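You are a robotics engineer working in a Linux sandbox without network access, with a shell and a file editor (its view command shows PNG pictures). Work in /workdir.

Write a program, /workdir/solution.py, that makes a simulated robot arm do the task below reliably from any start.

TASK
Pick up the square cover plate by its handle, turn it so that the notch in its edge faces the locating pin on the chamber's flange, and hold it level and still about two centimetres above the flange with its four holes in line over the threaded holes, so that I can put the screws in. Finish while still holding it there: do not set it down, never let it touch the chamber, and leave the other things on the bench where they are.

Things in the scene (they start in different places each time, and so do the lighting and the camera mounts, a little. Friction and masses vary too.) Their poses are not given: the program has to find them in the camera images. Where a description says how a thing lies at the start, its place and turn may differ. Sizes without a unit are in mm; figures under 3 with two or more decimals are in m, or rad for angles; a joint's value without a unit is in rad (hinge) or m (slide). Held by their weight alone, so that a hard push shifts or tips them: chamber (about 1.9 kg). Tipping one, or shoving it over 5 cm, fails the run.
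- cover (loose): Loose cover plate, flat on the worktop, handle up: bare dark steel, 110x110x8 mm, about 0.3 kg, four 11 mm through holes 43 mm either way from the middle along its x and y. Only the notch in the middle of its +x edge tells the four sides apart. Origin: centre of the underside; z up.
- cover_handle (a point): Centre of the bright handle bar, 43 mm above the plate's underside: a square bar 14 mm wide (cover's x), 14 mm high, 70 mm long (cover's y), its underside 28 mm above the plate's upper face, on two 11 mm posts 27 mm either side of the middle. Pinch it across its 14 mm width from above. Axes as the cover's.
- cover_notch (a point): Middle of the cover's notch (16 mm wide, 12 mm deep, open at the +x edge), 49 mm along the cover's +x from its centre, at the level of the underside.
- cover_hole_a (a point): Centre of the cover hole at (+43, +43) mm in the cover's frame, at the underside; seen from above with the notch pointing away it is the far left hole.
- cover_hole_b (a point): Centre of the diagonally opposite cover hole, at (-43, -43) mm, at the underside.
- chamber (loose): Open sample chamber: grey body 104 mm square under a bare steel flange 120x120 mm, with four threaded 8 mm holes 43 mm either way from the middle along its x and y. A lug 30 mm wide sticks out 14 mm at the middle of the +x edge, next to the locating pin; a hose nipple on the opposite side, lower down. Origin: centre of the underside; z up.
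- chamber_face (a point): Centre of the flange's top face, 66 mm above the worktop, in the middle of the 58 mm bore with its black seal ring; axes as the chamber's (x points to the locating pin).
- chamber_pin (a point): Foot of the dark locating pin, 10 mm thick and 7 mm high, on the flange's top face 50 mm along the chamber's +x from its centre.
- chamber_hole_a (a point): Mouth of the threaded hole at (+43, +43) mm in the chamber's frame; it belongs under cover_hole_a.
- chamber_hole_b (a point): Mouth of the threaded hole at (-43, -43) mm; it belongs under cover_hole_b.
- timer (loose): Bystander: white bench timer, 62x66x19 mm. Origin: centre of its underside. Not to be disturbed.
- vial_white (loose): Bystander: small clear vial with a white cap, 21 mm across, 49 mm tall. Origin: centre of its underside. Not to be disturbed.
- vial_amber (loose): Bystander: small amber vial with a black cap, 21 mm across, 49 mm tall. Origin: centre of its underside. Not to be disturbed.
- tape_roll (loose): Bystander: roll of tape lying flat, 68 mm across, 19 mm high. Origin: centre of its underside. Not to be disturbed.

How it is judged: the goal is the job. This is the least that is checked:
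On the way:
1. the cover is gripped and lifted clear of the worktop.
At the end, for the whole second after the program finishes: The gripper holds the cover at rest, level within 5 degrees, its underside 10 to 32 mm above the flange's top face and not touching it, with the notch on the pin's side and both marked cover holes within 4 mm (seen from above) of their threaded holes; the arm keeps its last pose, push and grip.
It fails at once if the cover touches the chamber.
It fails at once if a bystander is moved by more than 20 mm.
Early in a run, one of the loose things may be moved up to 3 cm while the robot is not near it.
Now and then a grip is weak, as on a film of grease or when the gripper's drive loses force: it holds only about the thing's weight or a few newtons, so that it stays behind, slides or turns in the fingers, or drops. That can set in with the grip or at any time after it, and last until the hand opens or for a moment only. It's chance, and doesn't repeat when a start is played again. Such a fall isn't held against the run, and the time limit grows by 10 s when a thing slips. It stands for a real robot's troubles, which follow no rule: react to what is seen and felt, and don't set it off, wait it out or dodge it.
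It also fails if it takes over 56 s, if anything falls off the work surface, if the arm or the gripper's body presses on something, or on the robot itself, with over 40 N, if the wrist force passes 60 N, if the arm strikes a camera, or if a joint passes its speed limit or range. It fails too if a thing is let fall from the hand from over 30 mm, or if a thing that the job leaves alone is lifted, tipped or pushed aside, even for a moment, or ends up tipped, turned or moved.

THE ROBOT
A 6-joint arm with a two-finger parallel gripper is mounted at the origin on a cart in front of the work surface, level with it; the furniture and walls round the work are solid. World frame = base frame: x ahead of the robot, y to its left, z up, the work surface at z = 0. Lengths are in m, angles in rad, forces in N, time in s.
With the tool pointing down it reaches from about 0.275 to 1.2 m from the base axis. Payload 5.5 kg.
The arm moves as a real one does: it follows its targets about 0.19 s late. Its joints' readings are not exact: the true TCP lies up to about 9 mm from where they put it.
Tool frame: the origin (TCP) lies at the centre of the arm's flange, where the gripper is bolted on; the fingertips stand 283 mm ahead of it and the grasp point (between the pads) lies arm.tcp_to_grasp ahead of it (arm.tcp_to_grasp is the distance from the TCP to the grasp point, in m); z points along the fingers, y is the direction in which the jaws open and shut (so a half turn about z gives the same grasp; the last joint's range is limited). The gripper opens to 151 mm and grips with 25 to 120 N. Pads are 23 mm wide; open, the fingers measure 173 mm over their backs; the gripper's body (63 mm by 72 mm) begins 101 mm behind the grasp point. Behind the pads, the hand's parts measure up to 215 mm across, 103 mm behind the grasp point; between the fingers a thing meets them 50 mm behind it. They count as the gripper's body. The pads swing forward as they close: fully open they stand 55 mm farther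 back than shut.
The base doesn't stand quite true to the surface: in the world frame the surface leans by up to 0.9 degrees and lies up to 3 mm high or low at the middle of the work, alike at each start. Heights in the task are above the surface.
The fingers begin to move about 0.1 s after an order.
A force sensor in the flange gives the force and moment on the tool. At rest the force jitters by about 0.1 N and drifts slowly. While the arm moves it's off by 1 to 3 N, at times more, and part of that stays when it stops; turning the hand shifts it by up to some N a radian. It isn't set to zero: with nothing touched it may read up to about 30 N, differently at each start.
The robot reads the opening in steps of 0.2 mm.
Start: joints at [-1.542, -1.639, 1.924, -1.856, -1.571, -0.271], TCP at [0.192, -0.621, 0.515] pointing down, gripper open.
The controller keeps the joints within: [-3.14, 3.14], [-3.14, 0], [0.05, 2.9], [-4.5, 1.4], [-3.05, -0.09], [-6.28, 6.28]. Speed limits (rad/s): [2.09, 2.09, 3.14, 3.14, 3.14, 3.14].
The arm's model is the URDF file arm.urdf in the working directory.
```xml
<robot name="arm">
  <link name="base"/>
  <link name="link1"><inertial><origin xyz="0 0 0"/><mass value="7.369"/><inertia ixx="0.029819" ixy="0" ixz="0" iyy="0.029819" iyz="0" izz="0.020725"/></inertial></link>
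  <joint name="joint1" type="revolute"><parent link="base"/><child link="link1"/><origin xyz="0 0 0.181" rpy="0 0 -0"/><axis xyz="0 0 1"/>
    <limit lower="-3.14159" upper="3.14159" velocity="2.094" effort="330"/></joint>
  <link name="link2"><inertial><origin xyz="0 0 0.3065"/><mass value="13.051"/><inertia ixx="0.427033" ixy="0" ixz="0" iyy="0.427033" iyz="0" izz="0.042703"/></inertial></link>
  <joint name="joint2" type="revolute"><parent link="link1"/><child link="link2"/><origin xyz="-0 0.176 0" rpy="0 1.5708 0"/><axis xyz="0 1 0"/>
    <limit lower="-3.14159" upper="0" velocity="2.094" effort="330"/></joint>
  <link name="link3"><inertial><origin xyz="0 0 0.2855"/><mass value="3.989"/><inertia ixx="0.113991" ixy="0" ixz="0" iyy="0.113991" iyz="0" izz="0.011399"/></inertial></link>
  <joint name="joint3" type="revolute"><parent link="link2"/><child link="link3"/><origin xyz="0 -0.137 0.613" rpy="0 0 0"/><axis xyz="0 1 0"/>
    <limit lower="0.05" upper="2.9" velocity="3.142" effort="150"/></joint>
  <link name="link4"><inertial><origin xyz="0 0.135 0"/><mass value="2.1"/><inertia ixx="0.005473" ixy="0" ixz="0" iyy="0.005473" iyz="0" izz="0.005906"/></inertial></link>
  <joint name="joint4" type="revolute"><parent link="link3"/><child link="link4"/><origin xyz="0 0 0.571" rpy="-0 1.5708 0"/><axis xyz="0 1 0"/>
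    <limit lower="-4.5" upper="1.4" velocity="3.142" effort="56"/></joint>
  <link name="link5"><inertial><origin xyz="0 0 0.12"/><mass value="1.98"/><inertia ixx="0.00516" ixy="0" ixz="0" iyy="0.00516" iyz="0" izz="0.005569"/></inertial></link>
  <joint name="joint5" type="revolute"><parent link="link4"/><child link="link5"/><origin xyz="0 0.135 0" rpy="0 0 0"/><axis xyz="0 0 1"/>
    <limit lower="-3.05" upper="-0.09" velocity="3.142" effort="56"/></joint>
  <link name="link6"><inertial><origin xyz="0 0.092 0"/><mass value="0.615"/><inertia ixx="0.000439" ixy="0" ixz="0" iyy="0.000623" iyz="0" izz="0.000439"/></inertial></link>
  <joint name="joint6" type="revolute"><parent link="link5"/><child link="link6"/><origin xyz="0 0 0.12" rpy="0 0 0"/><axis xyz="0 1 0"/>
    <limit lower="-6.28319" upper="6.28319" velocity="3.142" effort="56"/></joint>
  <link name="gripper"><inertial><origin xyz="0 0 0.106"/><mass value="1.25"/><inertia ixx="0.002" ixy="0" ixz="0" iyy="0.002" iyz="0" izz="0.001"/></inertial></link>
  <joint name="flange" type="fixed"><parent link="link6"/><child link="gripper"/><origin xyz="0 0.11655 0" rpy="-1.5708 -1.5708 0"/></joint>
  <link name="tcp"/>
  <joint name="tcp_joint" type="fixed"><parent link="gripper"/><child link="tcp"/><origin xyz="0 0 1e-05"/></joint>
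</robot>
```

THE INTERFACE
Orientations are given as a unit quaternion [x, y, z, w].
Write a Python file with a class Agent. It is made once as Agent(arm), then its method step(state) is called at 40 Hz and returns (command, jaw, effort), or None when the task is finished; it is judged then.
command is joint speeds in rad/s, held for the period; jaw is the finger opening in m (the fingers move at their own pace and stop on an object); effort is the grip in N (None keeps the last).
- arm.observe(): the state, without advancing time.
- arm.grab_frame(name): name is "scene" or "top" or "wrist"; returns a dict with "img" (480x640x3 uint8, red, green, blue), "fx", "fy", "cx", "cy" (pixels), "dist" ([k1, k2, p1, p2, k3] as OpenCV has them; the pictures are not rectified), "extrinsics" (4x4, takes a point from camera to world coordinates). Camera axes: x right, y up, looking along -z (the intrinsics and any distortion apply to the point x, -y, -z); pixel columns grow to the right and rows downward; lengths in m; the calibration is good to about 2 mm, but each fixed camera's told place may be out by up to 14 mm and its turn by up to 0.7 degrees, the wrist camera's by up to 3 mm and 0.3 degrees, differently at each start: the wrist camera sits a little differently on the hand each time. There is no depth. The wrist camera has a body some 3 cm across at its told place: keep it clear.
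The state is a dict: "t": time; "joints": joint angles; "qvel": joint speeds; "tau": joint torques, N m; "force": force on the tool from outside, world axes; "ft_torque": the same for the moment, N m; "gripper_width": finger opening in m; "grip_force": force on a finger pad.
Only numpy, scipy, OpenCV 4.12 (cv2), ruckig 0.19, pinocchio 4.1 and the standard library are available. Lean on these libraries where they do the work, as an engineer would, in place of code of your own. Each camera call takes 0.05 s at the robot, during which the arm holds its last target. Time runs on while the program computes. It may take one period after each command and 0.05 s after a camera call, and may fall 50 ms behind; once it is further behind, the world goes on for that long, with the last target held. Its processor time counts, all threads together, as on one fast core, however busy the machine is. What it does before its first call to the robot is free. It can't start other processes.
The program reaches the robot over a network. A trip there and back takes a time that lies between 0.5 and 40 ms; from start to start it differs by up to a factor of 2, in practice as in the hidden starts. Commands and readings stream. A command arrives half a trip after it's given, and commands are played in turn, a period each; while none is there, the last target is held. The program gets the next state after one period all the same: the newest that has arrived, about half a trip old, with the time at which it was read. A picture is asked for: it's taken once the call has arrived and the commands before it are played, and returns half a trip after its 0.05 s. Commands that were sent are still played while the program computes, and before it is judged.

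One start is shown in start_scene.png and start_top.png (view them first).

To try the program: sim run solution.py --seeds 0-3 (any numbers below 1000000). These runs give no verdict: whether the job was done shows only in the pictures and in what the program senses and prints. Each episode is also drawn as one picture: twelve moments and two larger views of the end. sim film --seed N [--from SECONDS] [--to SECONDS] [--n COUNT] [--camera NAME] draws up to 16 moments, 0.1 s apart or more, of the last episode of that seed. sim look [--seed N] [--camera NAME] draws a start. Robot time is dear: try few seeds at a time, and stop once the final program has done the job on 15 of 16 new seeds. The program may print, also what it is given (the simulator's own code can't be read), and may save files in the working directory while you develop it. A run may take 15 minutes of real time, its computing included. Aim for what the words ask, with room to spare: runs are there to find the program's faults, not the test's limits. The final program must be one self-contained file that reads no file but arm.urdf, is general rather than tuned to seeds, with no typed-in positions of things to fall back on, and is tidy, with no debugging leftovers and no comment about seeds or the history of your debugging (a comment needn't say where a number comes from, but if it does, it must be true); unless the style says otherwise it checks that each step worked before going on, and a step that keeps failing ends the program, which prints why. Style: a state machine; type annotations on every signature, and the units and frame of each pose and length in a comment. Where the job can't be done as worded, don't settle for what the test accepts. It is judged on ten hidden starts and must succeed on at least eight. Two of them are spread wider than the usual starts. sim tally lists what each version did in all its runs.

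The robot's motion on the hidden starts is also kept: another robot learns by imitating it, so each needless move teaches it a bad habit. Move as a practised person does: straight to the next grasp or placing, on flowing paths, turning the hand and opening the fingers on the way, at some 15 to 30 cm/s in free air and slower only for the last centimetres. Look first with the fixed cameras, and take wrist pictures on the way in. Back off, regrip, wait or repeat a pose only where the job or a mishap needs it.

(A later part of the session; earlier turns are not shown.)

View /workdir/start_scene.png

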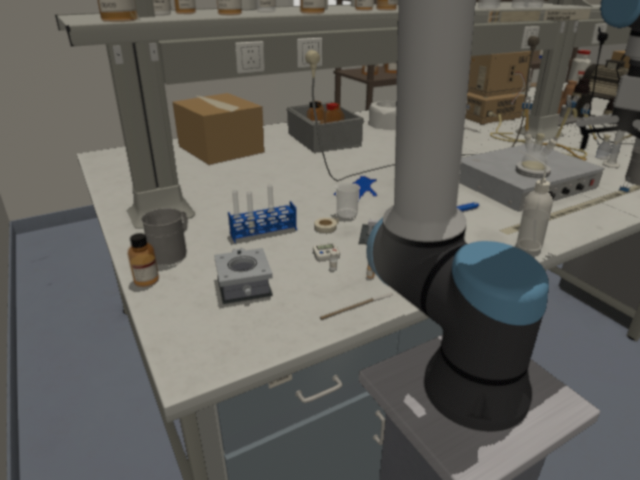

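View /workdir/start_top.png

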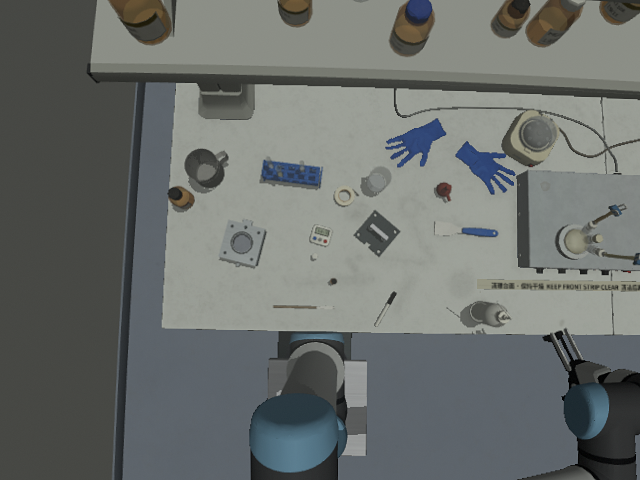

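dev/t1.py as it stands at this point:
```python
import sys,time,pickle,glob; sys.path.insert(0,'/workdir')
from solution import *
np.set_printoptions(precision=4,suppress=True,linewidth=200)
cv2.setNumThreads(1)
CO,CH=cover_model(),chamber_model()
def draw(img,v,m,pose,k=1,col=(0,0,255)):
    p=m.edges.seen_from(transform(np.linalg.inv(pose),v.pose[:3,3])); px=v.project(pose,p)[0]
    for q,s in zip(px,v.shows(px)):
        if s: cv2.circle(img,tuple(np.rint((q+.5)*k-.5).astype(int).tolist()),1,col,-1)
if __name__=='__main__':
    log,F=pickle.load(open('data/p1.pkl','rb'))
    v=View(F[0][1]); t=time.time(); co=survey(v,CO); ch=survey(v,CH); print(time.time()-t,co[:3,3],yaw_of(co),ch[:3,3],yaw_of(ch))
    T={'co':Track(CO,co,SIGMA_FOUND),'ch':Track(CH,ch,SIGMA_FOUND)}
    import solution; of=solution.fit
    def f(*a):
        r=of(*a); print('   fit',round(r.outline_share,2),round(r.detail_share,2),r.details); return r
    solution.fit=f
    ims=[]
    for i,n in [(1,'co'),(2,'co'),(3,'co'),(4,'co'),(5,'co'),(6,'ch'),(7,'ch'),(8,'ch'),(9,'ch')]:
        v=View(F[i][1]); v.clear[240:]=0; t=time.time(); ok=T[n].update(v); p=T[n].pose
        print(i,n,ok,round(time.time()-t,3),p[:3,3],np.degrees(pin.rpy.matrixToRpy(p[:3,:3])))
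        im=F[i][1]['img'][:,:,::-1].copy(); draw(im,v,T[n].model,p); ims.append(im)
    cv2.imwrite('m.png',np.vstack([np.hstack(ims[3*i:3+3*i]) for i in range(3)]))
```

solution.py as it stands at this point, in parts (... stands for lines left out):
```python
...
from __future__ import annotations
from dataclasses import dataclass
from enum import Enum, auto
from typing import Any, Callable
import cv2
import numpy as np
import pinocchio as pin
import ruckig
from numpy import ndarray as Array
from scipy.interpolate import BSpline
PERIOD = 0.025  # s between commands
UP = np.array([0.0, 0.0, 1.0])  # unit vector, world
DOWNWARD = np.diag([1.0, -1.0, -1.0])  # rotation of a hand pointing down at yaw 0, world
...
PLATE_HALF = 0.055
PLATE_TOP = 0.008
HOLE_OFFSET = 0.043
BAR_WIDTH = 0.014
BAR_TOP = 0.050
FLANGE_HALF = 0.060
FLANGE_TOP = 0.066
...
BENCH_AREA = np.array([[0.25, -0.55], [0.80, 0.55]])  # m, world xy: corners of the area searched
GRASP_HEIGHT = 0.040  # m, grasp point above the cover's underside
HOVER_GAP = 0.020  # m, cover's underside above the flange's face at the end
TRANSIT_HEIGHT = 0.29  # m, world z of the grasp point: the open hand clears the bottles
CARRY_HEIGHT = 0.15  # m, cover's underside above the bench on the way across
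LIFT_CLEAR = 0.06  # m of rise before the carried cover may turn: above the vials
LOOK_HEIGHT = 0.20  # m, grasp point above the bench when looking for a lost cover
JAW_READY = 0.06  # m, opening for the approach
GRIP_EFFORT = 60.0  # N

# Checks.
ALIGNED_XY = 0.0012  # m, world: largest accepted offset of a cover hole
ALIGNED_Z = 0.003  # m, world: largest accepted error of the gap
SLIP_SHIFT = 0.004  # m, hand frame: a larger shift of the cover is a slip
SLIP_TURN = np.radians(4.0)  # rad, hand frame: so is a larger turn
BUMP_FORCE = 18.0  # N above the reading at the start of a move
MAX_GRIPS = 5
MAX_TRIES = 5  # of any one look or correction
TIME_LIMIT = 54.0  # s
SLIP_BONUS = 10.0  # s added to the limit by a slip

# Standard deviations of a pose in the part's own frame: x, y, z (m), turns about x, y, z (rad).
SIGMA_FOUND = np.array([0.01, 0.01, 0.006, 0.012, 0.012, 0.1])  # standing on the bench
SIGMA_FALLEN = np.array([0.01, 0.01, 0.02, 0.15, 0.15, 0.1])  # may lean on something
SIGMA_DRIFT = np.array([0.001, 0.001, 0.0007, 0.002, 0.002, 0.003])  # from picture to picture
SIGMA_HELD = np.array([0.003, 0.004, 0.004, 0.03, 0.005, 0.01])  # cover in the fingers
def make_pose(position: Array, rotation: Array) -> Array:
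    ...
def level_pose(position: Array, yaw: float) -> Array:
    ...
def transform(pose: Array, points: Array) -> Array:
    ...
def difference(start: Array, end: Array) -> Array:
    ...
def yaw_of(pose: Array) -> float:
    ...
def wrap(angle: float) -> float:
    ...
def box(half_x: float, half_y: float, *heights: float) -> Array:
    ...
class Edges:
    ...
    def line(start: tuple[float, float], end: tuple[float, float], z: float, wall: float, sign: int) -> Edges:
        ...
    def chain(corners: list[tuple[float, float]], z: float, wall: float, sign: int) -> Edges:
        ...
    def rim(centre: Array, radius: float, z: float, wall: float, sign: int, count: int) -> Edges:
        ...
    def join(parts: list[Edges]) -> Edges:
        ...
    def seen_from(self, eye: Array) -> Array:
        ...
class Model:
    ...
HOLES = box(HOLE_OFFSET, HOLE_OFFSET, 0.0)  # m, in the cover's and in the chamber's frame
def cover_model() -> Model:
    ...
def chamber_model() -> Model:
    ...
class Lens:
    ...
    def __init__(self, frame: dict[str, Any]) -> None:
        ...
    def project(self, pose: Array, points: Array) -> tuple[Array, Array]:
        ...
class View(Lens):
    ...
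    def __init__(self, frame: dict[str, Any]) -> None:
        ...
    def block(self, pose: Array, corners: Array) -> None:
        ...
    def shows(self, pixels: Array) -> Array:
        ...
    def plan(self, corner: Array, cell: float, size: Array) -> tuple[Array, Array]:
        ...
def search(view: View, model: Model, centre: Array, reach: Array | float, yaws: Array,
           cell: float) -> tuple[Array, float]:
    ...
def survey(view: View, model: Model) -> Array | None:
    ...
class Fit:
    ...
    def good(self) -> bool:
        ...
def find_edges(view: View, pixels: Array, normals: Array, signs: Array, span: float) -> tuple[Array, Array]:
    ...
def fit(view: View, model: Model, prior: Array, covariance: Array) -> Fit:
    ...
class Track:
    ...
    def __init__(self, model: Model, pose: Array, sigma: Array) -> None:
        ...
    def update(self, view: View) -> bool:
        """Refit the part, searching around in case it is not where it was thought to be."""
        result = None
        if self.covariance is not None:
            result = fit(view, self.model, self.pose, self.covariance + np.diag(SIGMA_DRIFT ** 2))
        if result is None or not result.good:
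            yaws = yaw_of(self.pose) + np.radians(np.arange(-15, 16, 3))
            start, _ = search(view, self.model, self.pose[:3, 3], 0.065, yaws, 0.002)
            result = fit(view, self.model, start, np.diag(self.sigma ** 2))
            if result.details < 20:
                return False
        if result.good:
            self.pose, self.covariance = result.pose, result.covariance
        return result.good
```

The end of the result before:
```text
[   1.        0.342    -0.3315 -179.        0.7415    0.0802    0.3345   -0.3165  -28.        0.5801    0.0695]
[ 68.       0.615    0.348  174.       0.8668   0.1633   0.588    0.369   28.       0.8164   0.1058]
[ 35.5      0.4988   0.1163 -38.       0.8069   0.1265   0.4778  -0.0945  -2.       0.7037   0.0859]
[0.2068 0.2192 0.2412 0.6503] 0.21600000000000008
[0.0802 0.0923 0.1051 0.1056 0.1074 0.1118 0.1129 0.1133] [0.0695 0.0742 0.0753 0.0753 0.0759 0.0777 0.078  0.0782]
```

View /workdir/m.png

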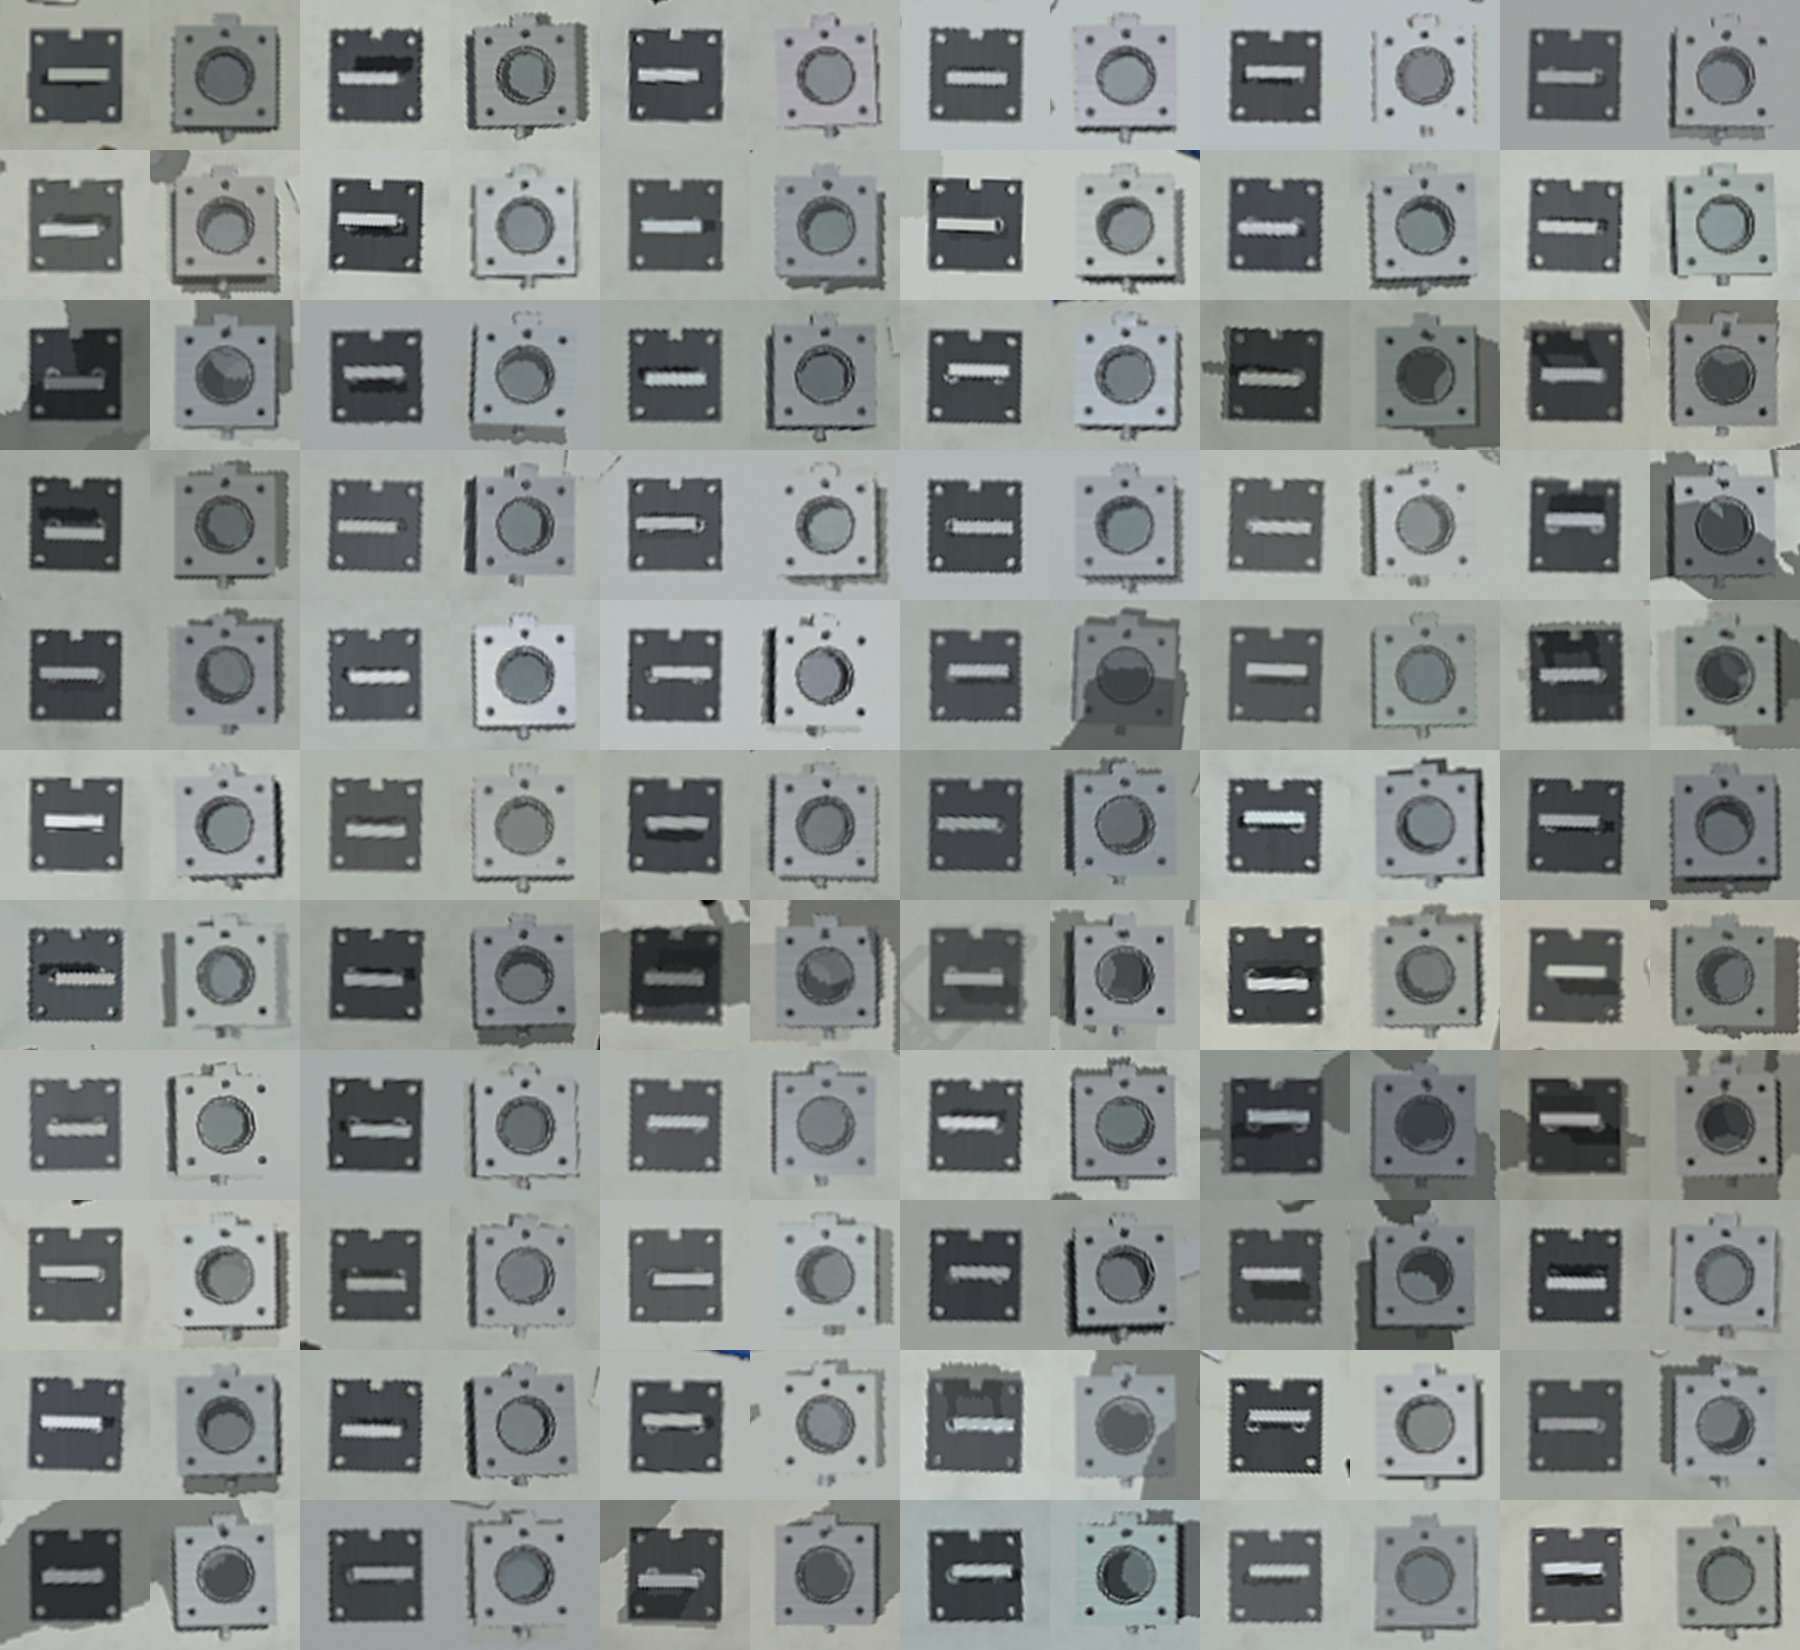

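```bash
cd /workdir; cat >> solution.py <<'E'


# ---------------------------------------------------------------- motion

class Kinematics:
    """Joint angles (rad) to the hand's world pose and back."""

    def __init__(self, tcp_to_grasp: float) -> None:
        self.model = pin.buildModelFromUrdf("arm.urdf")
        tcp = self.model.frames[self.model.getFrameId("tcp")]
        placement = tcp.placement * pin.SE3(np.eye(3), tcp_to_grasp * UP)
        self.frame = self.model.addFrame(pin.Frame("hand", tcp.parentJoint, placement, pin.FrameType.OP_FRAME))
        self.data = self.model.createData()

    def hand(self, joints: Array) -> Array:
        pin.framesForwardKinematics(self.model, self.data, joints)
        return self.data.oMf[self.frame].homogeneous

    def speeds(self, joints: Array, pose: Array) -> Array:
        """Joint speeds (rad/s) that reach a nearby world pose in one period, kept within limits."""
        solved = joints.copy()
        for _ in range(2):
            jacobian = pin.computeFrameJacobian(self.model, self.data, solved, self.frame)
            solved += np.linalg.solve(jacobian, difference(self.hand(solved), pose))
        solved = np.clip(solved, self.model.lowerPositionLimit + 0.03, self.model.upperPositionLimit - 0.03)
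        speeds = (solved - joints) / PERIOD
        return speeds / max(1.0, np.max(np.abs(speeds) / (0.8 * self.model.velocityLimit)))


def hand_angles(pose: Array) -> Array:
    """Roll, pitch and yaw (rad, world) of a hand pose; roll and pitch are 0 when it points down."""
    return pin.rpy.matrixToRpy(pose[:3, :3] @ DOWNWARD)


class Profile:
    """Jerk-limited motion of some coordinates from rest at zero to a target that may change."""

    def __init__(self, speed: list[float], acceleration: list[float]) -> None:
        count = len(speed)
        self.planner = ruckig.Ruckig(count, PERIOD)
        self.input, self.output = ruckig.InputParameter(count), ruckig.OutputParameter(count)
        self.input.synchronization = ruckig.Synchronization.No
        self.input.max_velocity, self.input.max_acceleration = speed, acceleration
        self.input.max_jerk = [8 * limit for limit in acceleration]
        self.value = np.zeros(count)
        self.resting = True

    def advance(self, target: Array | None) -> Array:
        """The coordinates one period on; without a target they brake to a stop."""
        if target is None:
            self.input.control_interface = ruckig.ControlInterface.Velocity
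        else:
            self.input.control_interface = ruckig.ControlInterface.Position
            self.input.target_position = target.tolist()
        self.resting = self.planner.update(self.input, self.output) == ruckig.Result.Finished
        self.output.pass_to_input(self.input)
        self.value = np.array(self.output.new_position)
        return self.value


class Move:
    """One flowing move of the hand along a spline, turning on the way to a goal that may be revised."""

    SPEED = 0.28  # m/s
    SPEED_UP, EASE_OFF, BRAKE = 0.7, 0.3, 0.9  # m/s^2
    TURN_RATE, TURN_UP = 1.9, 4.0  # rad/s, rad/s^2

    def __init__(self, start: Array, via: list[Array], goal: Array, turn: float | None = None,
                 turn_after: float = 0.0, turn_before: float = 0.0, speed: float = SPEED) -> None:
        """Start and goal are world poses and via the spline's inner control points (m, world).

        The hand turns by turn (rad about z, the shorter way if None), between turn_after (m of
        path) from the start and turn_before (m of path) from the end.
        """
        controls = np.array([start[:3, 3], *via, goal[:3, 3]])
        degree = min(3, len(controls) - 1)
        knots = np.r_[np.zeros(degree), np.linspace(0, 1, len(controls) - degree + 1), np.ones(degree)]
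        self.points = BSpline(knots, controls, degree)(np.linspace(0, 1, 600))  # m, world
        self.stations = np.r_[0, np.cumsum(np.linalg.norm(np.diff(self.points, axis=0), axis=1))]  # m
        self.length = float(self.stations[-1])  # m
        self.turn_after = min(turn_after, self.length / 2)
        self.start_angles = hand_angles(start)
        self.change = np.zeros(6)  # to be added to the spline and the start angles: m and rad, world
        self.change[5] = turn or 0.0
        self.aim(goal)

        angle = abs(self.change[5])
        stretch = max(self.length - self.turn_after - turn_before, 0.1)  # m of path for the turn
        duration = max(stretch / speed, angle / self.TURN_RATE)
        self.progress = Profile([max(stretch / duration, speed / 2)], [self.SPEED_UP])
        self.adjustment = Profile([0.1, 0.1, 0.1, 0.3, 0.3, max(angle / duration, 0.3)],
                                  [0.5, 0.5, 0.5, 1.0, 1.0, self.TURN_UP])

    def aim(self, goal: Array) -> None:
        """Revise the goal (world pose)."""
        angles = hand_angles(goal) - self.start_angles
        angles[2] = self.change[5] + wrap(angles[2] - self.change[5])
        self.change = np.r_[goal[:3, 3] - self.points[-1], angles]

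    @property
    def remaining(self) -> float:
        """Path still to go (m)."""
        return self.length - float(self.progress.value[0])

    @property
    def misalignment(self) -> float:
        """How far (m) a corner of the cover would still be off the line to the goal."""
        pending = self.change - self.adjustment.value
        return float(np.linalg.norm(pending[:3]) + 0.08 * np.linalg.norm(pending[3:]))

    @property
    def resting(self) -> bool:
        return self.progress.resting and self.adjustment.resting

    @property
    def done(self) -> bool:
        return self.remaining < 1e-4 and self.misalignment < 1e-4

    def advance(self, proceed: bool = True, adjust: bool = True) -> Array:
        """The hand's world pose one period on. Travel brakes unless proceed, turning unless adjust."""
        self.progress.input.min_acceleration = [-(self.EASE_OFF if proceed else self.BRAKE)]
        station = self.progress.advance(np.array([self.length]) if proceed else None)[0]
        offset = self.adjustment.advance(self.change if adjust and station >= self.turn_after else None)
        position = np.array([np.interp(station, self.stations, axis) for axis in self.points.T])
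        return make_pose(position + offset[:3], pin.rpy.rpyToMatrix(self.start_angles + offset[3:]) @ DOWNWARD)


def at_height(point: Array, z: float) -> Array:
    """The point (m, world) moved straight up or down to height z (m)."""
    return np.r_[point[:2], z]


def heading(start: Array, end: Array) -> tuple[Array, float]:
    """Level unit vector from one point (m, world) to another, and the level distance (m)."""
    span = at_height(end - start, 0.0)
    distance = float(np.linalg.norm(span))
    return span / max(distance, 1e-9), distance


def transit(start: Array, end: Array) -> list[Array]:
    """Control points (m, world) that stay high over the bench's front edge, then glide down onto end."""
    direction, distance = heading(start, end)
    crest = at_height(start + min(0.36, distance) * direction, TRANSIT_HEIGHT)
    over = end + 0.17 * UP
    middle = (crest + over) / 2
    for point in (crest, middle):  # bow out where the straight line runs close to the robot's base
        point[:2] *= max(1.0, min(0.40, np.hypot(*end[:2])) / np.hypot(*point[:2]))
    return [at_height(start + 0.06 * direction, TRANSIT_HEIGHT), crest, middle, over, end + 0.08 * UP]


def hop(start: Array, end: Array, height: float) -> list[Array]:
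    """Control points (m, world) that rise to a height (m), cross over and come straight down."""
    if heading(start, end)[1] < 0.02:
        return [at_height(end, (start[2] + end[2]) / 2)]
    height = max(height, start[2], end[2])
    return [at_height(start, (start[2] + height) / 2), at_height(start, height),
            at_height(end, height), at_height(end, (end[2] + height) / 2)]


# ---------------------------------------------------------------- the job

class State(Enum):
    SURVEY = auto()  # find both parts with the top camera
    REACH = auto()  # go to the handle, refining the cover's pose on the way
    GRIP = auto()  # close the fingers and check the grip
    CARRY = auto()  # take the cover to the flange, refining the chamber's pose on the way
    HOLD = auto()  # come to rest and check the alignment
    BRAKE = auto()  # after a mishap: stop
    PUT_BACK = auto()  # set a slipping cover down where it was, for a new grip
    RELEASE = auto()  # open the fingers
    FIND = auto()  # look for the cover again
    END = auto()


class Agent:
    """State machine for the job; each state's method runs once a period."""

    def __init__(self, arm: Any) -> None:
        cv2.setNumThreads(1)
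        self.arm = arm
        self.kinematics = Kinematics(arm.tcp_to_grasp)
        self.cover_model, self.chamber_model = cover_model(), chamber_model()
        self.handlers: dict[State, Callable[[], None]] = {
            State.SURVEY: self.survey, State.REACH: self.reach, State.GRIP: self.grip,
            State.CARRY: self.carry, State.HOLD: self.hold, State.BRAKE: self.brake,
            State.PUT_BACK: self.put_back, State.RELEASE: self.release, State.FIND: self.find}
        self.state = State.SURVEY
        self.sensed: dict[str, Any] = arm.observe()
        self.entered = self.last_look = self.sensed["t"]  # s
        self.deadline = TIME_LIMIT  # s
        self.tries = self.grips = self.unseen = 0
        self.joints = np.array(self.sensed["joints"])  # rad, the targets commanded so far
        self.start = self.kinematics.hand(self.joints)  # world pose of the hand at the start
        self.target = self.start  # world pose commanded for the hand
        self.jaw = float(self.sensed["gripper_width"])  # m
        self.usual_force = np.array(self.sensed["force"])  # N, world: the reading, smoothed
        self.mount = np.linalg.inv(self.start) @ Lens(arm.grab_frame("wrist")).pose  # camera, hand frame
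        self.move = Move(self.start, [], self.start)
        self.looks: list[float] = []  # m of path left at which to take wrist pictures, largest first

        # Set by the states as they learn them.
        self.cover: Track
        self.chamber: Track
        self.grasp: Array  # pose of the hand, cover's frame
        self.home: Array  # world pose of the cover where it was first gripped
        self.gripped: Array  # pose of the cover when the fingers closed, hand frame
        self.held: Array  # pose of the cover as last seen in the fingers, hand frame
        self.after_braking: State

    def step(self, state: dict[str, Any]) -> tuple[Array, float, float] | None:
        self.sensed = state
        if state["t"] > self.deadline:
            self.end(f"failed: out of time in {self.state.name}")
        else:
            self.handlers[self.state]()
        if self.state is State.END:
            return None
        self.usual_force += (state["force"] - self.usual_force) * PERIOD / 1.0  # time constant 1 s
        speeds = self.kinematics.speeds(self.joints, self.target)
        self.joints += speeds * PERIOD
        return speeds, self.jaw, GRIP_EFFORT

    # ------------------------------------------------------------ states

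    def survey(self) -> None:
        view = View(self.arm.grab_frame("top"))
        cover, chamber = survey(view, self.cover_model), survey(view, self.chamber_model)
        if cover is None or chamber is None:
            self.retry(f"the top camera does not show the {'cover' if cover is None else 'chamber'}")
            return
        self.cover = Track(self.cover_model, cover, SIGMA_FOUND)
        self.chamber = Track(self.chamber_model, chamber, SIGMA_FOUND)
        # Of the two ways to pinch the bar, take the one with the camera in front on arrival:
        # the held cover hides whatever lies behind the hand.
        side = 1.0 if chamber[:3, 1] @ (chamber[:3, 3] - cover[:3, 3]) > 0 else -1.0
        self.grasp = make_pose(GRASP_HEIGHT * UP, pin.rpy.rpyToMatrix(0.0, 0.0, side * np.pi / 2) @ DOWNWARD)
        goal = self.grasp_goal()
        self.begin_reach(transit(self.target[:3, 3], goal[:3, 3]), goal)

    def reach(self) -> None:
        if self.bumped():
            self.mishap("the hand met something on its way to the handle", State.RELEASE)
            return
        if self.move.remaining < 0.27:  # the fingers swing forward as they close: not over the bottles
            self.jaw = JAW_READY
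        if self.approach(self.cover, self.look_at_cover, "cover") and self.move.remaining < 0.001:
            self.jaw = 0.0
            self.enter(State.GRIP)

    def grip(self) -> None:
        self.target = self.move.advance()
        if self.holding() and self.firm():
            view, hand = self.wrist_view()
            self.cover.update(view)
            self.held = self.gripped = np.linalg.inv(hand) @ self.cover.pose
            if self.grips == 1:
                self.home = self.cover.pose
            self.begin_carry()
        elif self.elapsed() > 1.2:
            self.mishap("no firm grip on the handle", State.RELEASE)

    def carry(self) -> None:
        if self.grip_kept() and self.approach(self.chamber, self.look_at_both, "chamber") and self.move.done:
            self.enter(State.HOLD)

    def hold(self) -> None:
        self.target = self.move.advance()
        if not (self.grip_kept() and self.move.done and self.at_rest()):
            return
        self.look_at_both()
        if self.state is not State.HOLD or self.unseen:
            return
        cover = self.kinematics.hand(self.sensed["joints"]) @ self.held  # world
        error = transform(self.hover_pose(), HOLES) - transform(cover, HOLES)  # m, world
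        offset, gap = np.linalg.norm(error[:, :2], axis=1).max(), HOVER_GAP - error[:, 2].mean()
        if offset < ALIGNED_XY and abs(gap - HOVER_GAP) < ALIGNED_Z:
            self.end(f"holding the cover {gap * 1e3:.1f} mm above the flange, holes within {offset * 1e3:.1f} mm")
        elif self.retry("the holes do not come into line"):
            self.move = Move(self.target, [], self.hover_pose() @ np.linalg.inv(cover) @ self.target)

    def brake(self) -> None:
        self.target = self.move.advance(proceed=False, adjust=False)
        if not self.move.resting:
            return
        if self.after_braking is State.PUT_BACK and self.holding():
            goal = self.put_back_goal()
            via = hop(self.target[:3, 3], goal[:3, 3], self.home[2, 3] + CARRY_HEIGHT + GRASP_HEIGHT)
            self.move = Move(self.target, via, goal, turn_after=self.rise_needed(), turn_before=0.13, speed=0.2)
            self.looks = [0.07]
            self.enter(State.PUT_BACK)
        else:
            self.enter(State.RELEASE)

    def put_back(self) -> None:
        if not self.holding():
            self.note_drop()
        elif self.bumped():
            self.mishap("the cover touched down early", State.RELEASE)
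        elif self.move.done and self.at_rest():
            self.cover = Track(self.cover_model, self.home, SIGMA_FOUND)
            self.enter(State.RELEASE)
        else:
            if self.look_due():
                self.measure_held(*self.wrist_view())
                self.move.aim(self.put_back_goal())
            self.target = self.move.advance(self.move.remaining > 0.09 or self.lined_up())

    def release(self) -> None:
        self.jaw = JAW_READY
        if self.sensed["gripper_width"] > JAW_READY - 0.005:
            self.cover.covariance = None
            self.move = Move(self.target, [], self.target)
            self.enter(State.FIND)
        elif self.elapsed() > 3.0:
            self.end("failed: the fingers do not open")

    def find(self) -> None:
        """Look from where the hand is, then from higher up, then with the arm out of the top camera's way."""
        self.target = self.move.advance()
        if not (self.move.done and self.at_rest()):
            return
        here = self.target[:3, 3]
        if self.tries == 0:
            found = self.cover.update(self.wrist_view()[0])
        elif self.tries == 1:
            found = self.cover.recover(self.wrist_view()[0])
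        else:
            pose = survey(View(self.arm.grab_frame("top")), self.cover_model)
            found = pose is not None
            if found:
                self.cover = Track(self.cover_model, pose, SIGMA_FALLEN)
        if found:
            goal = self.grasp_goal()
            end = goal[:3, 3]
            self.begin_reach(hop(here, end, end[2] + 0.08) if self.tries < 2 else transit(here, end), goal)
        elif not self.retry("the cover cannot be found lying handle up"):
            return
        elif self.tries == 1:
            end = at_height(self.cover.pose[:3, 3] - 0.06 * self.target[:3, 0], LOOK_HEIGHT)
            self.move = Move(self.target, hop(here, end, LOOK_HEIGHT), make_pose(end, self.target[:3, :3]))
        elif self.tries == 2:
            self.jaw = JAW_OPEN
            via = transit(self.start[:3, 3], here - 0.08 * UP)[-2::-1]
            self.move = Move(self.target, via, self.start, turn=self.turn_to(self.start))

    # ------------------------------------------------------------ transitions

    def enter(self, state: State) -> None:
        self.state, self.entered, self.tries = state, self.sensed["t"], 0

    def end(self, message: str) -> None:
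        print(f"{self.sensed['t']:.1f} s: {message}")
        self.state = State.END

    def retry(self, trouble: str) -> bool:
        """Count a failed try of this state; end the program if there were too many."""
        self.tries += 1
        if self.tries >= MAX_TRIES:
            self.end(f"failed: {trouble}")
        return self.state is not State.END

    def mishap(self, trouble: str, then: State) -> None:
        print(f"{self.sensed['t']:.1f} s: {trouble}")
        self.after_braking = then
        self.enter(State.BRAKE)

    def note_slip(self, trouble: str, then: State = State.PUT_BACK) -> None:
        self.deadline = TIME_LIMIT + SLIP_BONUS
        self.cover = Track(self.cover_model, self.beneath_hand(), SIGMA_FALLEN)
        self.mishap(trouble, then)

    def note_drop(self) -> None:
        self.note_slip("the cover is out of the fingers", State.RELEASE)

    def begin_reach(self, via: list[Array], goal: Array) -> None:
        self.grips += 1
        if self.grips > MAX_GRIPS:
            self.end(f"failed: no lasting grip in {MAX_GRIPS} tries")
            return
        rise = max(0.0, min(0.05, via[0][2] - self.target[2, 3])) if self.grips > 1 else 0.0  # m, off the bar
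        self.move = Move(self.target, via, goal, self.turn_to(goal), turn_after=rise, turn_before=0.22)
        self.looks = [left for left in (0.22, 0.13, 0.055) if left < self.move.length]
        self.enter(State.REACH)

    def begin_carry(self) -> None:
        self.chamber.covariance, self.unseen = None, 0
        goal = self.hover_pose() @ np.linalg.inv(self.held)
        start, end = self.target[:3, 3], goal[:3, 3]
        height = max(self.home[2, 3] + CARRY_HEIGHT + GRASP_HEIGHT, start[2] + 0.08)  # m, world
        direction, distance = heading(start, end)
        if distance < 0.12 or direction @ goal[:3, 0] < 0.2:  # come in camera first
            direction = goal[:3, 0]
        via = [at_height(start, (start[2] + height) / 2), at_height(start, height),
               at_height(end - 0.11 * direction, height), at_height(end, height)]
        self.move = Move(self.target, via, goal, turn_after=LIFT_CLEAR, turn_before=0.17)
        on_the_way = np.arange(self.move.length - 0.07, 0.22, -0.2).tolist()
        self.looks = on_the_way + [0.13, 0.085, 0.04]
        self.enter(State.CARRY)

    # ------------------------------------------------------------ goals

    def grasp_goal(self) -> Array:
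        """World pose of the hand on the handle: straight down, unless the cover clearly leans."""
        pose = self.cover.pose
        if pose[2, 2] > np.cos(np.radians(3.0)):
            pose = level_pose(pose[:3, 3], yaw_of(pose))
        return pose @ self.grasp

    def hover_pose(self) -> Array:
        """World pose the cover is to end in."""
        face = transform(self.chamber.pose, FLANGE_TOP * UP)
        return level_pose(face + HOVER_GAP * UP, yaw_of(self.chamber.pose))

    def put_back_goal(self) -> Array:
        """World pose of the hand that leaves the cover just above the place it came from."""
        margin = 0.018 if self.unseen else 0.003  # m; unseen, it may hang at the very fingertips
        cover = self.home @ np.linalg.inv(self.gripped) @ self.held  # world, with the hand as it was
        lowest = transform(cover, box(PLATE_HALF, PLATE_HALF, 0.0))[:, 2].min()
        goal = self.home @ np.linalg.inv(self.gripped)
        goal[2, 3] += self.home[2, 3] - lowest + margin
        return goal

    def beneath_hand(self) -> Array:
        """World pose of the cover if it fell straight from the fingers to the bench."""
        cover = self.kinematics.hand(self.sensed["joints"]) @ self.gripped
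        return level_pose(at_height(cover[:3, 3], self.home[2, 3]), yaw_of(cover))

    def rise_needed(self) -> float:
        """Rise (m) still needed before the held cover is above the small things on the bench."""
        return max(0.0, self.home[2, 3] + GRASP_HEIGHT + LIFT_CLEAR - self.target[2, 3])

    def turn_to(self, goal: Array) -> float:
        """Turn (rad about world z) to a goal's heading that leaves the last joint nearest mid-range."""
        swing = np.arctan2(goal[1, 3], goal[0, 3]) - np.arctan2(self.target[1, 3], self.target[0, 3])
        turn = swing + wrap(yaw_of(goal) - yaw_of(self.target) - swing)
        return float(turn if self.grips <= 1 or abs(swing) > 0.6 else wrap(turn))

    # ------------------------------------------------------------ sensing

    def approach(self, track: Track, look: Callable[[], None], name: str) -> bool:
        """Carry on with the move, taking its pictures; False if that led to another state.

        The last centimetres are entered only once the wrist camera has seen the part.
        """
        state = self.state
        waiting = self.move.resting and track.covariance is None and self.move.remaining < LAST_STRETCH
        if self.look_due():
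            look()
        elif waiting and self.sensed["t"] > self.last_look + 0.3:
            look()
            if self.state is state and track.covariance is None:
                self.retry(f"the wrist camera does not show the {name}")
        if self.state is not state:
            return False
        ready = track.covariance is not None and self.lined_up()
        self.target = self.move.advance(ready or self.move.remaining > LAST_STRETCH)
        return True

    def lined_up(self) -> bool:
        return self.move.misalignment < 0.003 + 0.3 * max(self.move.remaining - 0.02, 0.0)

    def look_due(self) -> bool:
        due = bool(self.looks) and self.move.remaining <= self.looks[0]
        if due:
            self.looks.pop(0)
        return due

    def wrist_view(self) -> tuple[View, Array]:
        """A wrist picture with the fingers masked, and the hand's world pose when it was taken."""
        view = View(self.arm.grab_frame("wrist"))
        self.last_look = self.sensed["t"]
        hand = view.pose @ np.linalg.inv(self.mount)
        half = self.sensed["gripper_width"] / 2
        view.block(hand, np.r_[box(0.014, half + 0.016, 0.02), box(0.02, half + 0.042, -0.037, -0.14)])
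        return view, hand

    def look_at_cover(self) -> None:
        if self.cover.update(self.wrist_view()[0]):
            self.move.aim(self.grasp_goal())

    def look_at_both(self) -> None:
        """Check the cover's seat in the fingers and refine the chamber's pose."""
        view, hand = self.wrist_view()
        self.measure_held(view, hand)
        change = difference(self.gripped, self.held)
        if self.unseen >= 2 or np.linalg.norm(change[:3]) > SLIP_SHIFT or np.linalg.norm(change[3:]) > SLIP_TURN:
            self.note_slip("the cover has slipped in the fingers")
            return
        if self.state is State.CARRY:
            view.block(hand @ self.held, box(PLATE_HALF + 0.002, PLATE_HALF + 0.002, 0.0, PLATE_TOP))
            if heading(hand[:3, 3], self.chamber.pose[:3, 3])[1] < 0.2:
                self.chamber.update(view)
            self.move.aim(self.hover_pose() @ np.linalg.inv(self.held))

    def measure_held(self, view: View, hand: Array) -> None:
        """Refit the cover in the fingers: where it was last, else slid down towards their tips."""
        for slide in (0.0, 0.008, 0.016):  # m along the fingers
            result = fit(view, self.cover_model, hand @ level_pose(slide * UP, 0.0) @ self.held,
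                         np.diag(SIGMA_HELD ** 2))
            if result.outline_share > 0.6:
                self.held, self.unseen = np.linalg.inv(hand) @ result.pose, 0
                return
        self.unseen += 1

    def grip_kept(self) -> bool:
        """Check by feel that the cover is still held and free, and start the remedy if not."""
        if not self.holding():
            self.note_drop()
        elif not self.firm():
            self.note_slip("the grip has gone weak")
        elif self.bumped():
            self.note_slip("the cover met something")
        return self.state is not State.BRAKE

    def holding(self) -> bool:
        return BAR_WIDTH - 0.005 < self.sensed["gripper_width"] < BAR_WIDTH + 0.007

    def firm(self) -> bool:
        return self.sensed["grip_force"] > 0.4 * GRIP_EFFORT

    def bumped(self) -> bool:
        return bool(np.linalg.norm(self.sensed["force"] - self.usual_force) > BUMP_FORCE)

    def at_rest(self) -> bool:
        return bool(np.abs(self.sensed["qvel"]).max() < 0.006)

    def elapsed(self) -> float:
        """Time (s) spent in this state."""
        return self.sensed["t"] - self.entered
E
python3 - <<'E'
s=open('solution.py').read()
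s=s.replace('''        return result.good


# ---''','''        return result.good

    def recover(self, view: View) -> bool:
        """Search widely for a part that fell: at any yaw, on the bench or on top of something."""
        for rise in (0.0, 0.03, FLANGE_TOP):  # m above the bench
            start, _ = search(view, self.model, self.pose[:3, 3] + rise * UP, 0.15,
                              np.radians(np.arange(0, 360, 5)), 0.003)
            result = fit(view, self.model, start, np.diag(self.sigma ** 2))
            if result.good and result.details >= 36:
                self.pose, self.covariance = result.pose, result.covariance
                return True
        return False


# ---''')
s=s.replace("JAW_READY = 0.06 ","LAST_STRETCH = 0.075  # m of path before a goal that is entered only when seen and lined up\nJAW_OPEN = 0.151  # m\nJAW_READY = 0.06 ")
s=s.replace("BUMP_FORCE = 18.0  # N above the reading at the start of a move","BUMP_FORCE = 15.0  # N of sudden change in the wrist force")
open('solution.py','w').write(s)
E
cat > dev/rec.py <<'E'
import sys,pickle,time,numpy as np
sys.path.insert(0,'/workdir')
import solution as S
class Arm:
    def __init__(s,a,o): s.a=a; s.o=o; s.tcp_to_grasp=a.tcp_to_grasp
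    def observe(s): return s.a.observe()
    def grab_frame(s,n):
        f=s.a.grab_frame(n); s.o.frames.append(dict(n=n,f=f,st=getattr(s.o,'sensed',None),state=s.o.state.name,fits=[])); return f
cur=None
of=S.fit
def fit(v,m,p,c):
    r=of(v,m,p,c); cur.frames[-1]['fits'].append(('co' if m.face<.02 else 'ch',p,r.pose,r.outline_share,r.detail_share,r.details)); return r
S.fit=fit
class Agent(S.Agent):
    def __init__(s,arm):
        global cur; cur=s; s.frames=[]; s.log=[]; super().__init__(Arm(arm,s))
    def step(s,st):
        t=time.process_time(); r=super().step(st)
        s.log.append((st,s.state.name,s.target,s.move.remaining,None if r is None else r[0],time.process_time()-t))
        if r is None:
            n=f'/workdir/data/r_{time.time():.3f}.pkl'; print(n)
            pickle.dump(dict(log=s.log,frames=s.frames,mount=s.mount,held=getattr(s,'held',None),ch=s.chamber.pose),open(n,'wb'))
        return r
E
cat > dev/path.py <<'E'
from t1 import *
K=Kinematics(.2652); q0=np.array([-1.542,-1.639,1.924,-1.856,-1.571,-.271]); S0=K.hand(q0)
for g in [(.34,-.33),(.45,-.33),(.6,-.33),(.34,0),(.32,.36),(.6,.36)]:
  for yaw in (-2.7,-1.3,.3,1.5,3.1):
    G=make_pose([*g,.04],pin.rpy.rpyToMatrix(0,0,yaw)@DOWNWARD)
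    sw=np.arctan2(g[1],g[0])-np.arctan2(S0[1,3],S0[0,3]); turn=sw+wrap(yaw-yaw_of(S0)-sw)
    m=Move(S0,transit(S0[:3,3],G[:3,3]),G,turn,turn_before=.22); q=q0.copy(); n=0; zb=1; vm=0; rm=9; wait=0; q3=0
    while not m.done:
        go=m.remaining>.075 or m.misalignment<.003+.3*max(m.remaining-.02,0); wait+=not go
        T=m.advance(go); v=K.speeds(q,T); q+=v*PERIOD; n+=1; vm=max(vm,np.max(abs(v)/K.model.velocityLimit)); q3=max(q3,q[2])
        rm=min(rm,np.hypot(*T[:2,3]))
        if np.hypot(*(T[:2,3]-[.31,-.49]))<.13: zb=min(zb,T[2,3])
    print(g,yaw,'T',round(n*PERIOD,2),'L',round(m.length,2),'z near bottle',round(zb,3),'v',round(vm,2),'rmin',round(rm,3),'wait',wait,'q6',round(q[5],2),round(q3,2))
E
python3 dev/path.py
```

```text
(0.34, -0.33) -2.7 T 2.73 L 0.56 z near bottle 0.273 v 0.51 rmin 0.474 wait 0 q6 1.55 2.45
(0.34, -0.33) -1.3 T 2.73 L 0.56 z near bottle 0.273 v 0.22 rmin 0.474 wait 0 q6 0.15 2.45
(0.34, -0.33) 0.3 T 2.73 L 0.56 z near bottle 0.273 v 0.34 rmin 0.474 wait 0 q6 -1.45 2.45
(0.34, -0.33) 1.5 T 3.03 L 0.56 z near bottle 0.272 v 0.54 rmin 0.474 wait 0 q6 -2.65 2.45
(0.34, -0.33) 3.1 T 2.73 L 0.56 z near bottle 0.273 v 0.64 rmin 0.474 wait 0 q6 2.04 2.45
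(0.45, -0.33) -2.7 T 2.88 L 0.6 z near bottle 0.27 v 0.49 rmin 0.556 wait 0 q6 1.75 2.32
(0.45, -0.33) -1.3 T 2.88 L 0.6 z near bottle 0.27 v 0.24 rmin 0.556 wait 0 q6 0.35 2.32
(0.45, -0.33) 0.3 T 2.88 L 0.6 z near bottle 0.27 v 0.28 rmin 0.556 wait 0 q6 -1.25 2.32
(0.45, -0.33) 1.5 T 2.98 L 0.6 z near bottle 0.27 v 0.5 rmin 0.556 wait 0 q6 -2.45 2.32
(0.45, -0.33) 3.1 T 2.88 L 0.6 z near bottle 0.27 v 0.6 rmin 0.556 wait 0 q6 2.23 2.32
(0.6, -0.33) -2.7 T 3.15 L 0.68 z near bottle 0.27 v 0.42 rmin 0.617 wait 0 q6 1.94 2.09
(0.6, -0.33) -1.3 T 3.15 L 0.68 z near bottle 0.27 v 0.22 rmin 0.617 wait 0 q6 0.54 2.09
(0.6, -0.33) 0.3 T 3.15 L 0.68 z near bottle 0.27 v 0.22 rmin 0.617 wait 0 q6 -1.06 2.09
(0.6, -0.33) 1.5 T 3.15 L 0.68 z near bottle 0.27 v 0.41 rmin 0.617 wait 0 q6 -2.26 2.09
(0.6, -0.33) 3.1 T 3.15 L 0.68 z near bottle 0.27 v 0.52 rmin 0.617 wait 0 q6 2.42 2.09
(0.34, 0) -2.7 T 3.58 L 0.8 z near bottle 0.274 v 0.44 rmin 0.333 wait 0 q6 2.16 2.64
(0.34, 0) -1.3 T 3.58 L 0.8 z near bottle 0.274 v 0.37 rmin 0.333 wait 0 q6 0.76 2.64
(0.34, 0) 0.3 T 3.58 L 0.8 z near bottle 0.274 v 0.37 rmin 0.333 wait 0 q6 -0.84 2.64
(0.34, 0) 1.5 T 3.58 L 0.8 z near bottle 0.274 v 0.39 rmin 0.333 wait 0 q6 -2.04 2.64
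(0.34, 0) 3.1 T 3.83 L 0.8 z near bottle 0.273 v 0.56 rmin 0.333 wait 0 q6 -3.64 2.64
(0.32, 0.36) -2.7 T 4.8 L 1.14 z near bottle 0.274 v 0.43 rmin 0.346 wait 0 q6 -3.11 2.44
(0.32, 0.36) -1.3 T 4.8 L 1.14 z near bottle 0.274 v 0.4 rmin 0.346 wait 0 q6 1.77 2.44
(0.32, 0.36) 0.3 T 4.8 L 1.14 z near bottle 0.274 v 0.4 rmin 0.346 wait 0 q6 0.17 2.44
(0.32, 0.36) 1.5 T 4.8 L 1.14 z near bottle 0.274 v 0.4 rmin 0.346 wait 0 q6 -1.03 2.44
(0.32, 0.36) 3.1 T 4.8 L 1.14 z near bottle 0.274 v 0.4 rmin 0.346 wait 0 q6 -2.63 2.44
(0.6, 0.36) -2.7 T 4.98 L 1.19 z near bottle 0.272 v 0.38 rmin 0.416 wait 0 q6 -3.29 2.2
(0.6, 0.36) -1.3 T 4.98 L 1.19 z near bottle 0.272 v 0.34 rmin 0.416 wait 0 q6 1.59 2.2
(0.6, 0.36) 0.3 T 4.98 L 1.19 z near bottle 0.272 v 0.34 rmin 0.416 wait 0 q6 -0.01 2.2
(0.6, 0.36) 1.5 T 4.98 L 1.19 z near bottle 0.272 v 0.34 rmin 0.416 wait 0 q6 -1.21 2.2
(0.6, 0.36) 3.1 T 4.98 L 1.19 z near bottle 0.272 v 0.34 rmin 0.416 wait 0 q6 -2.81 2.2
```

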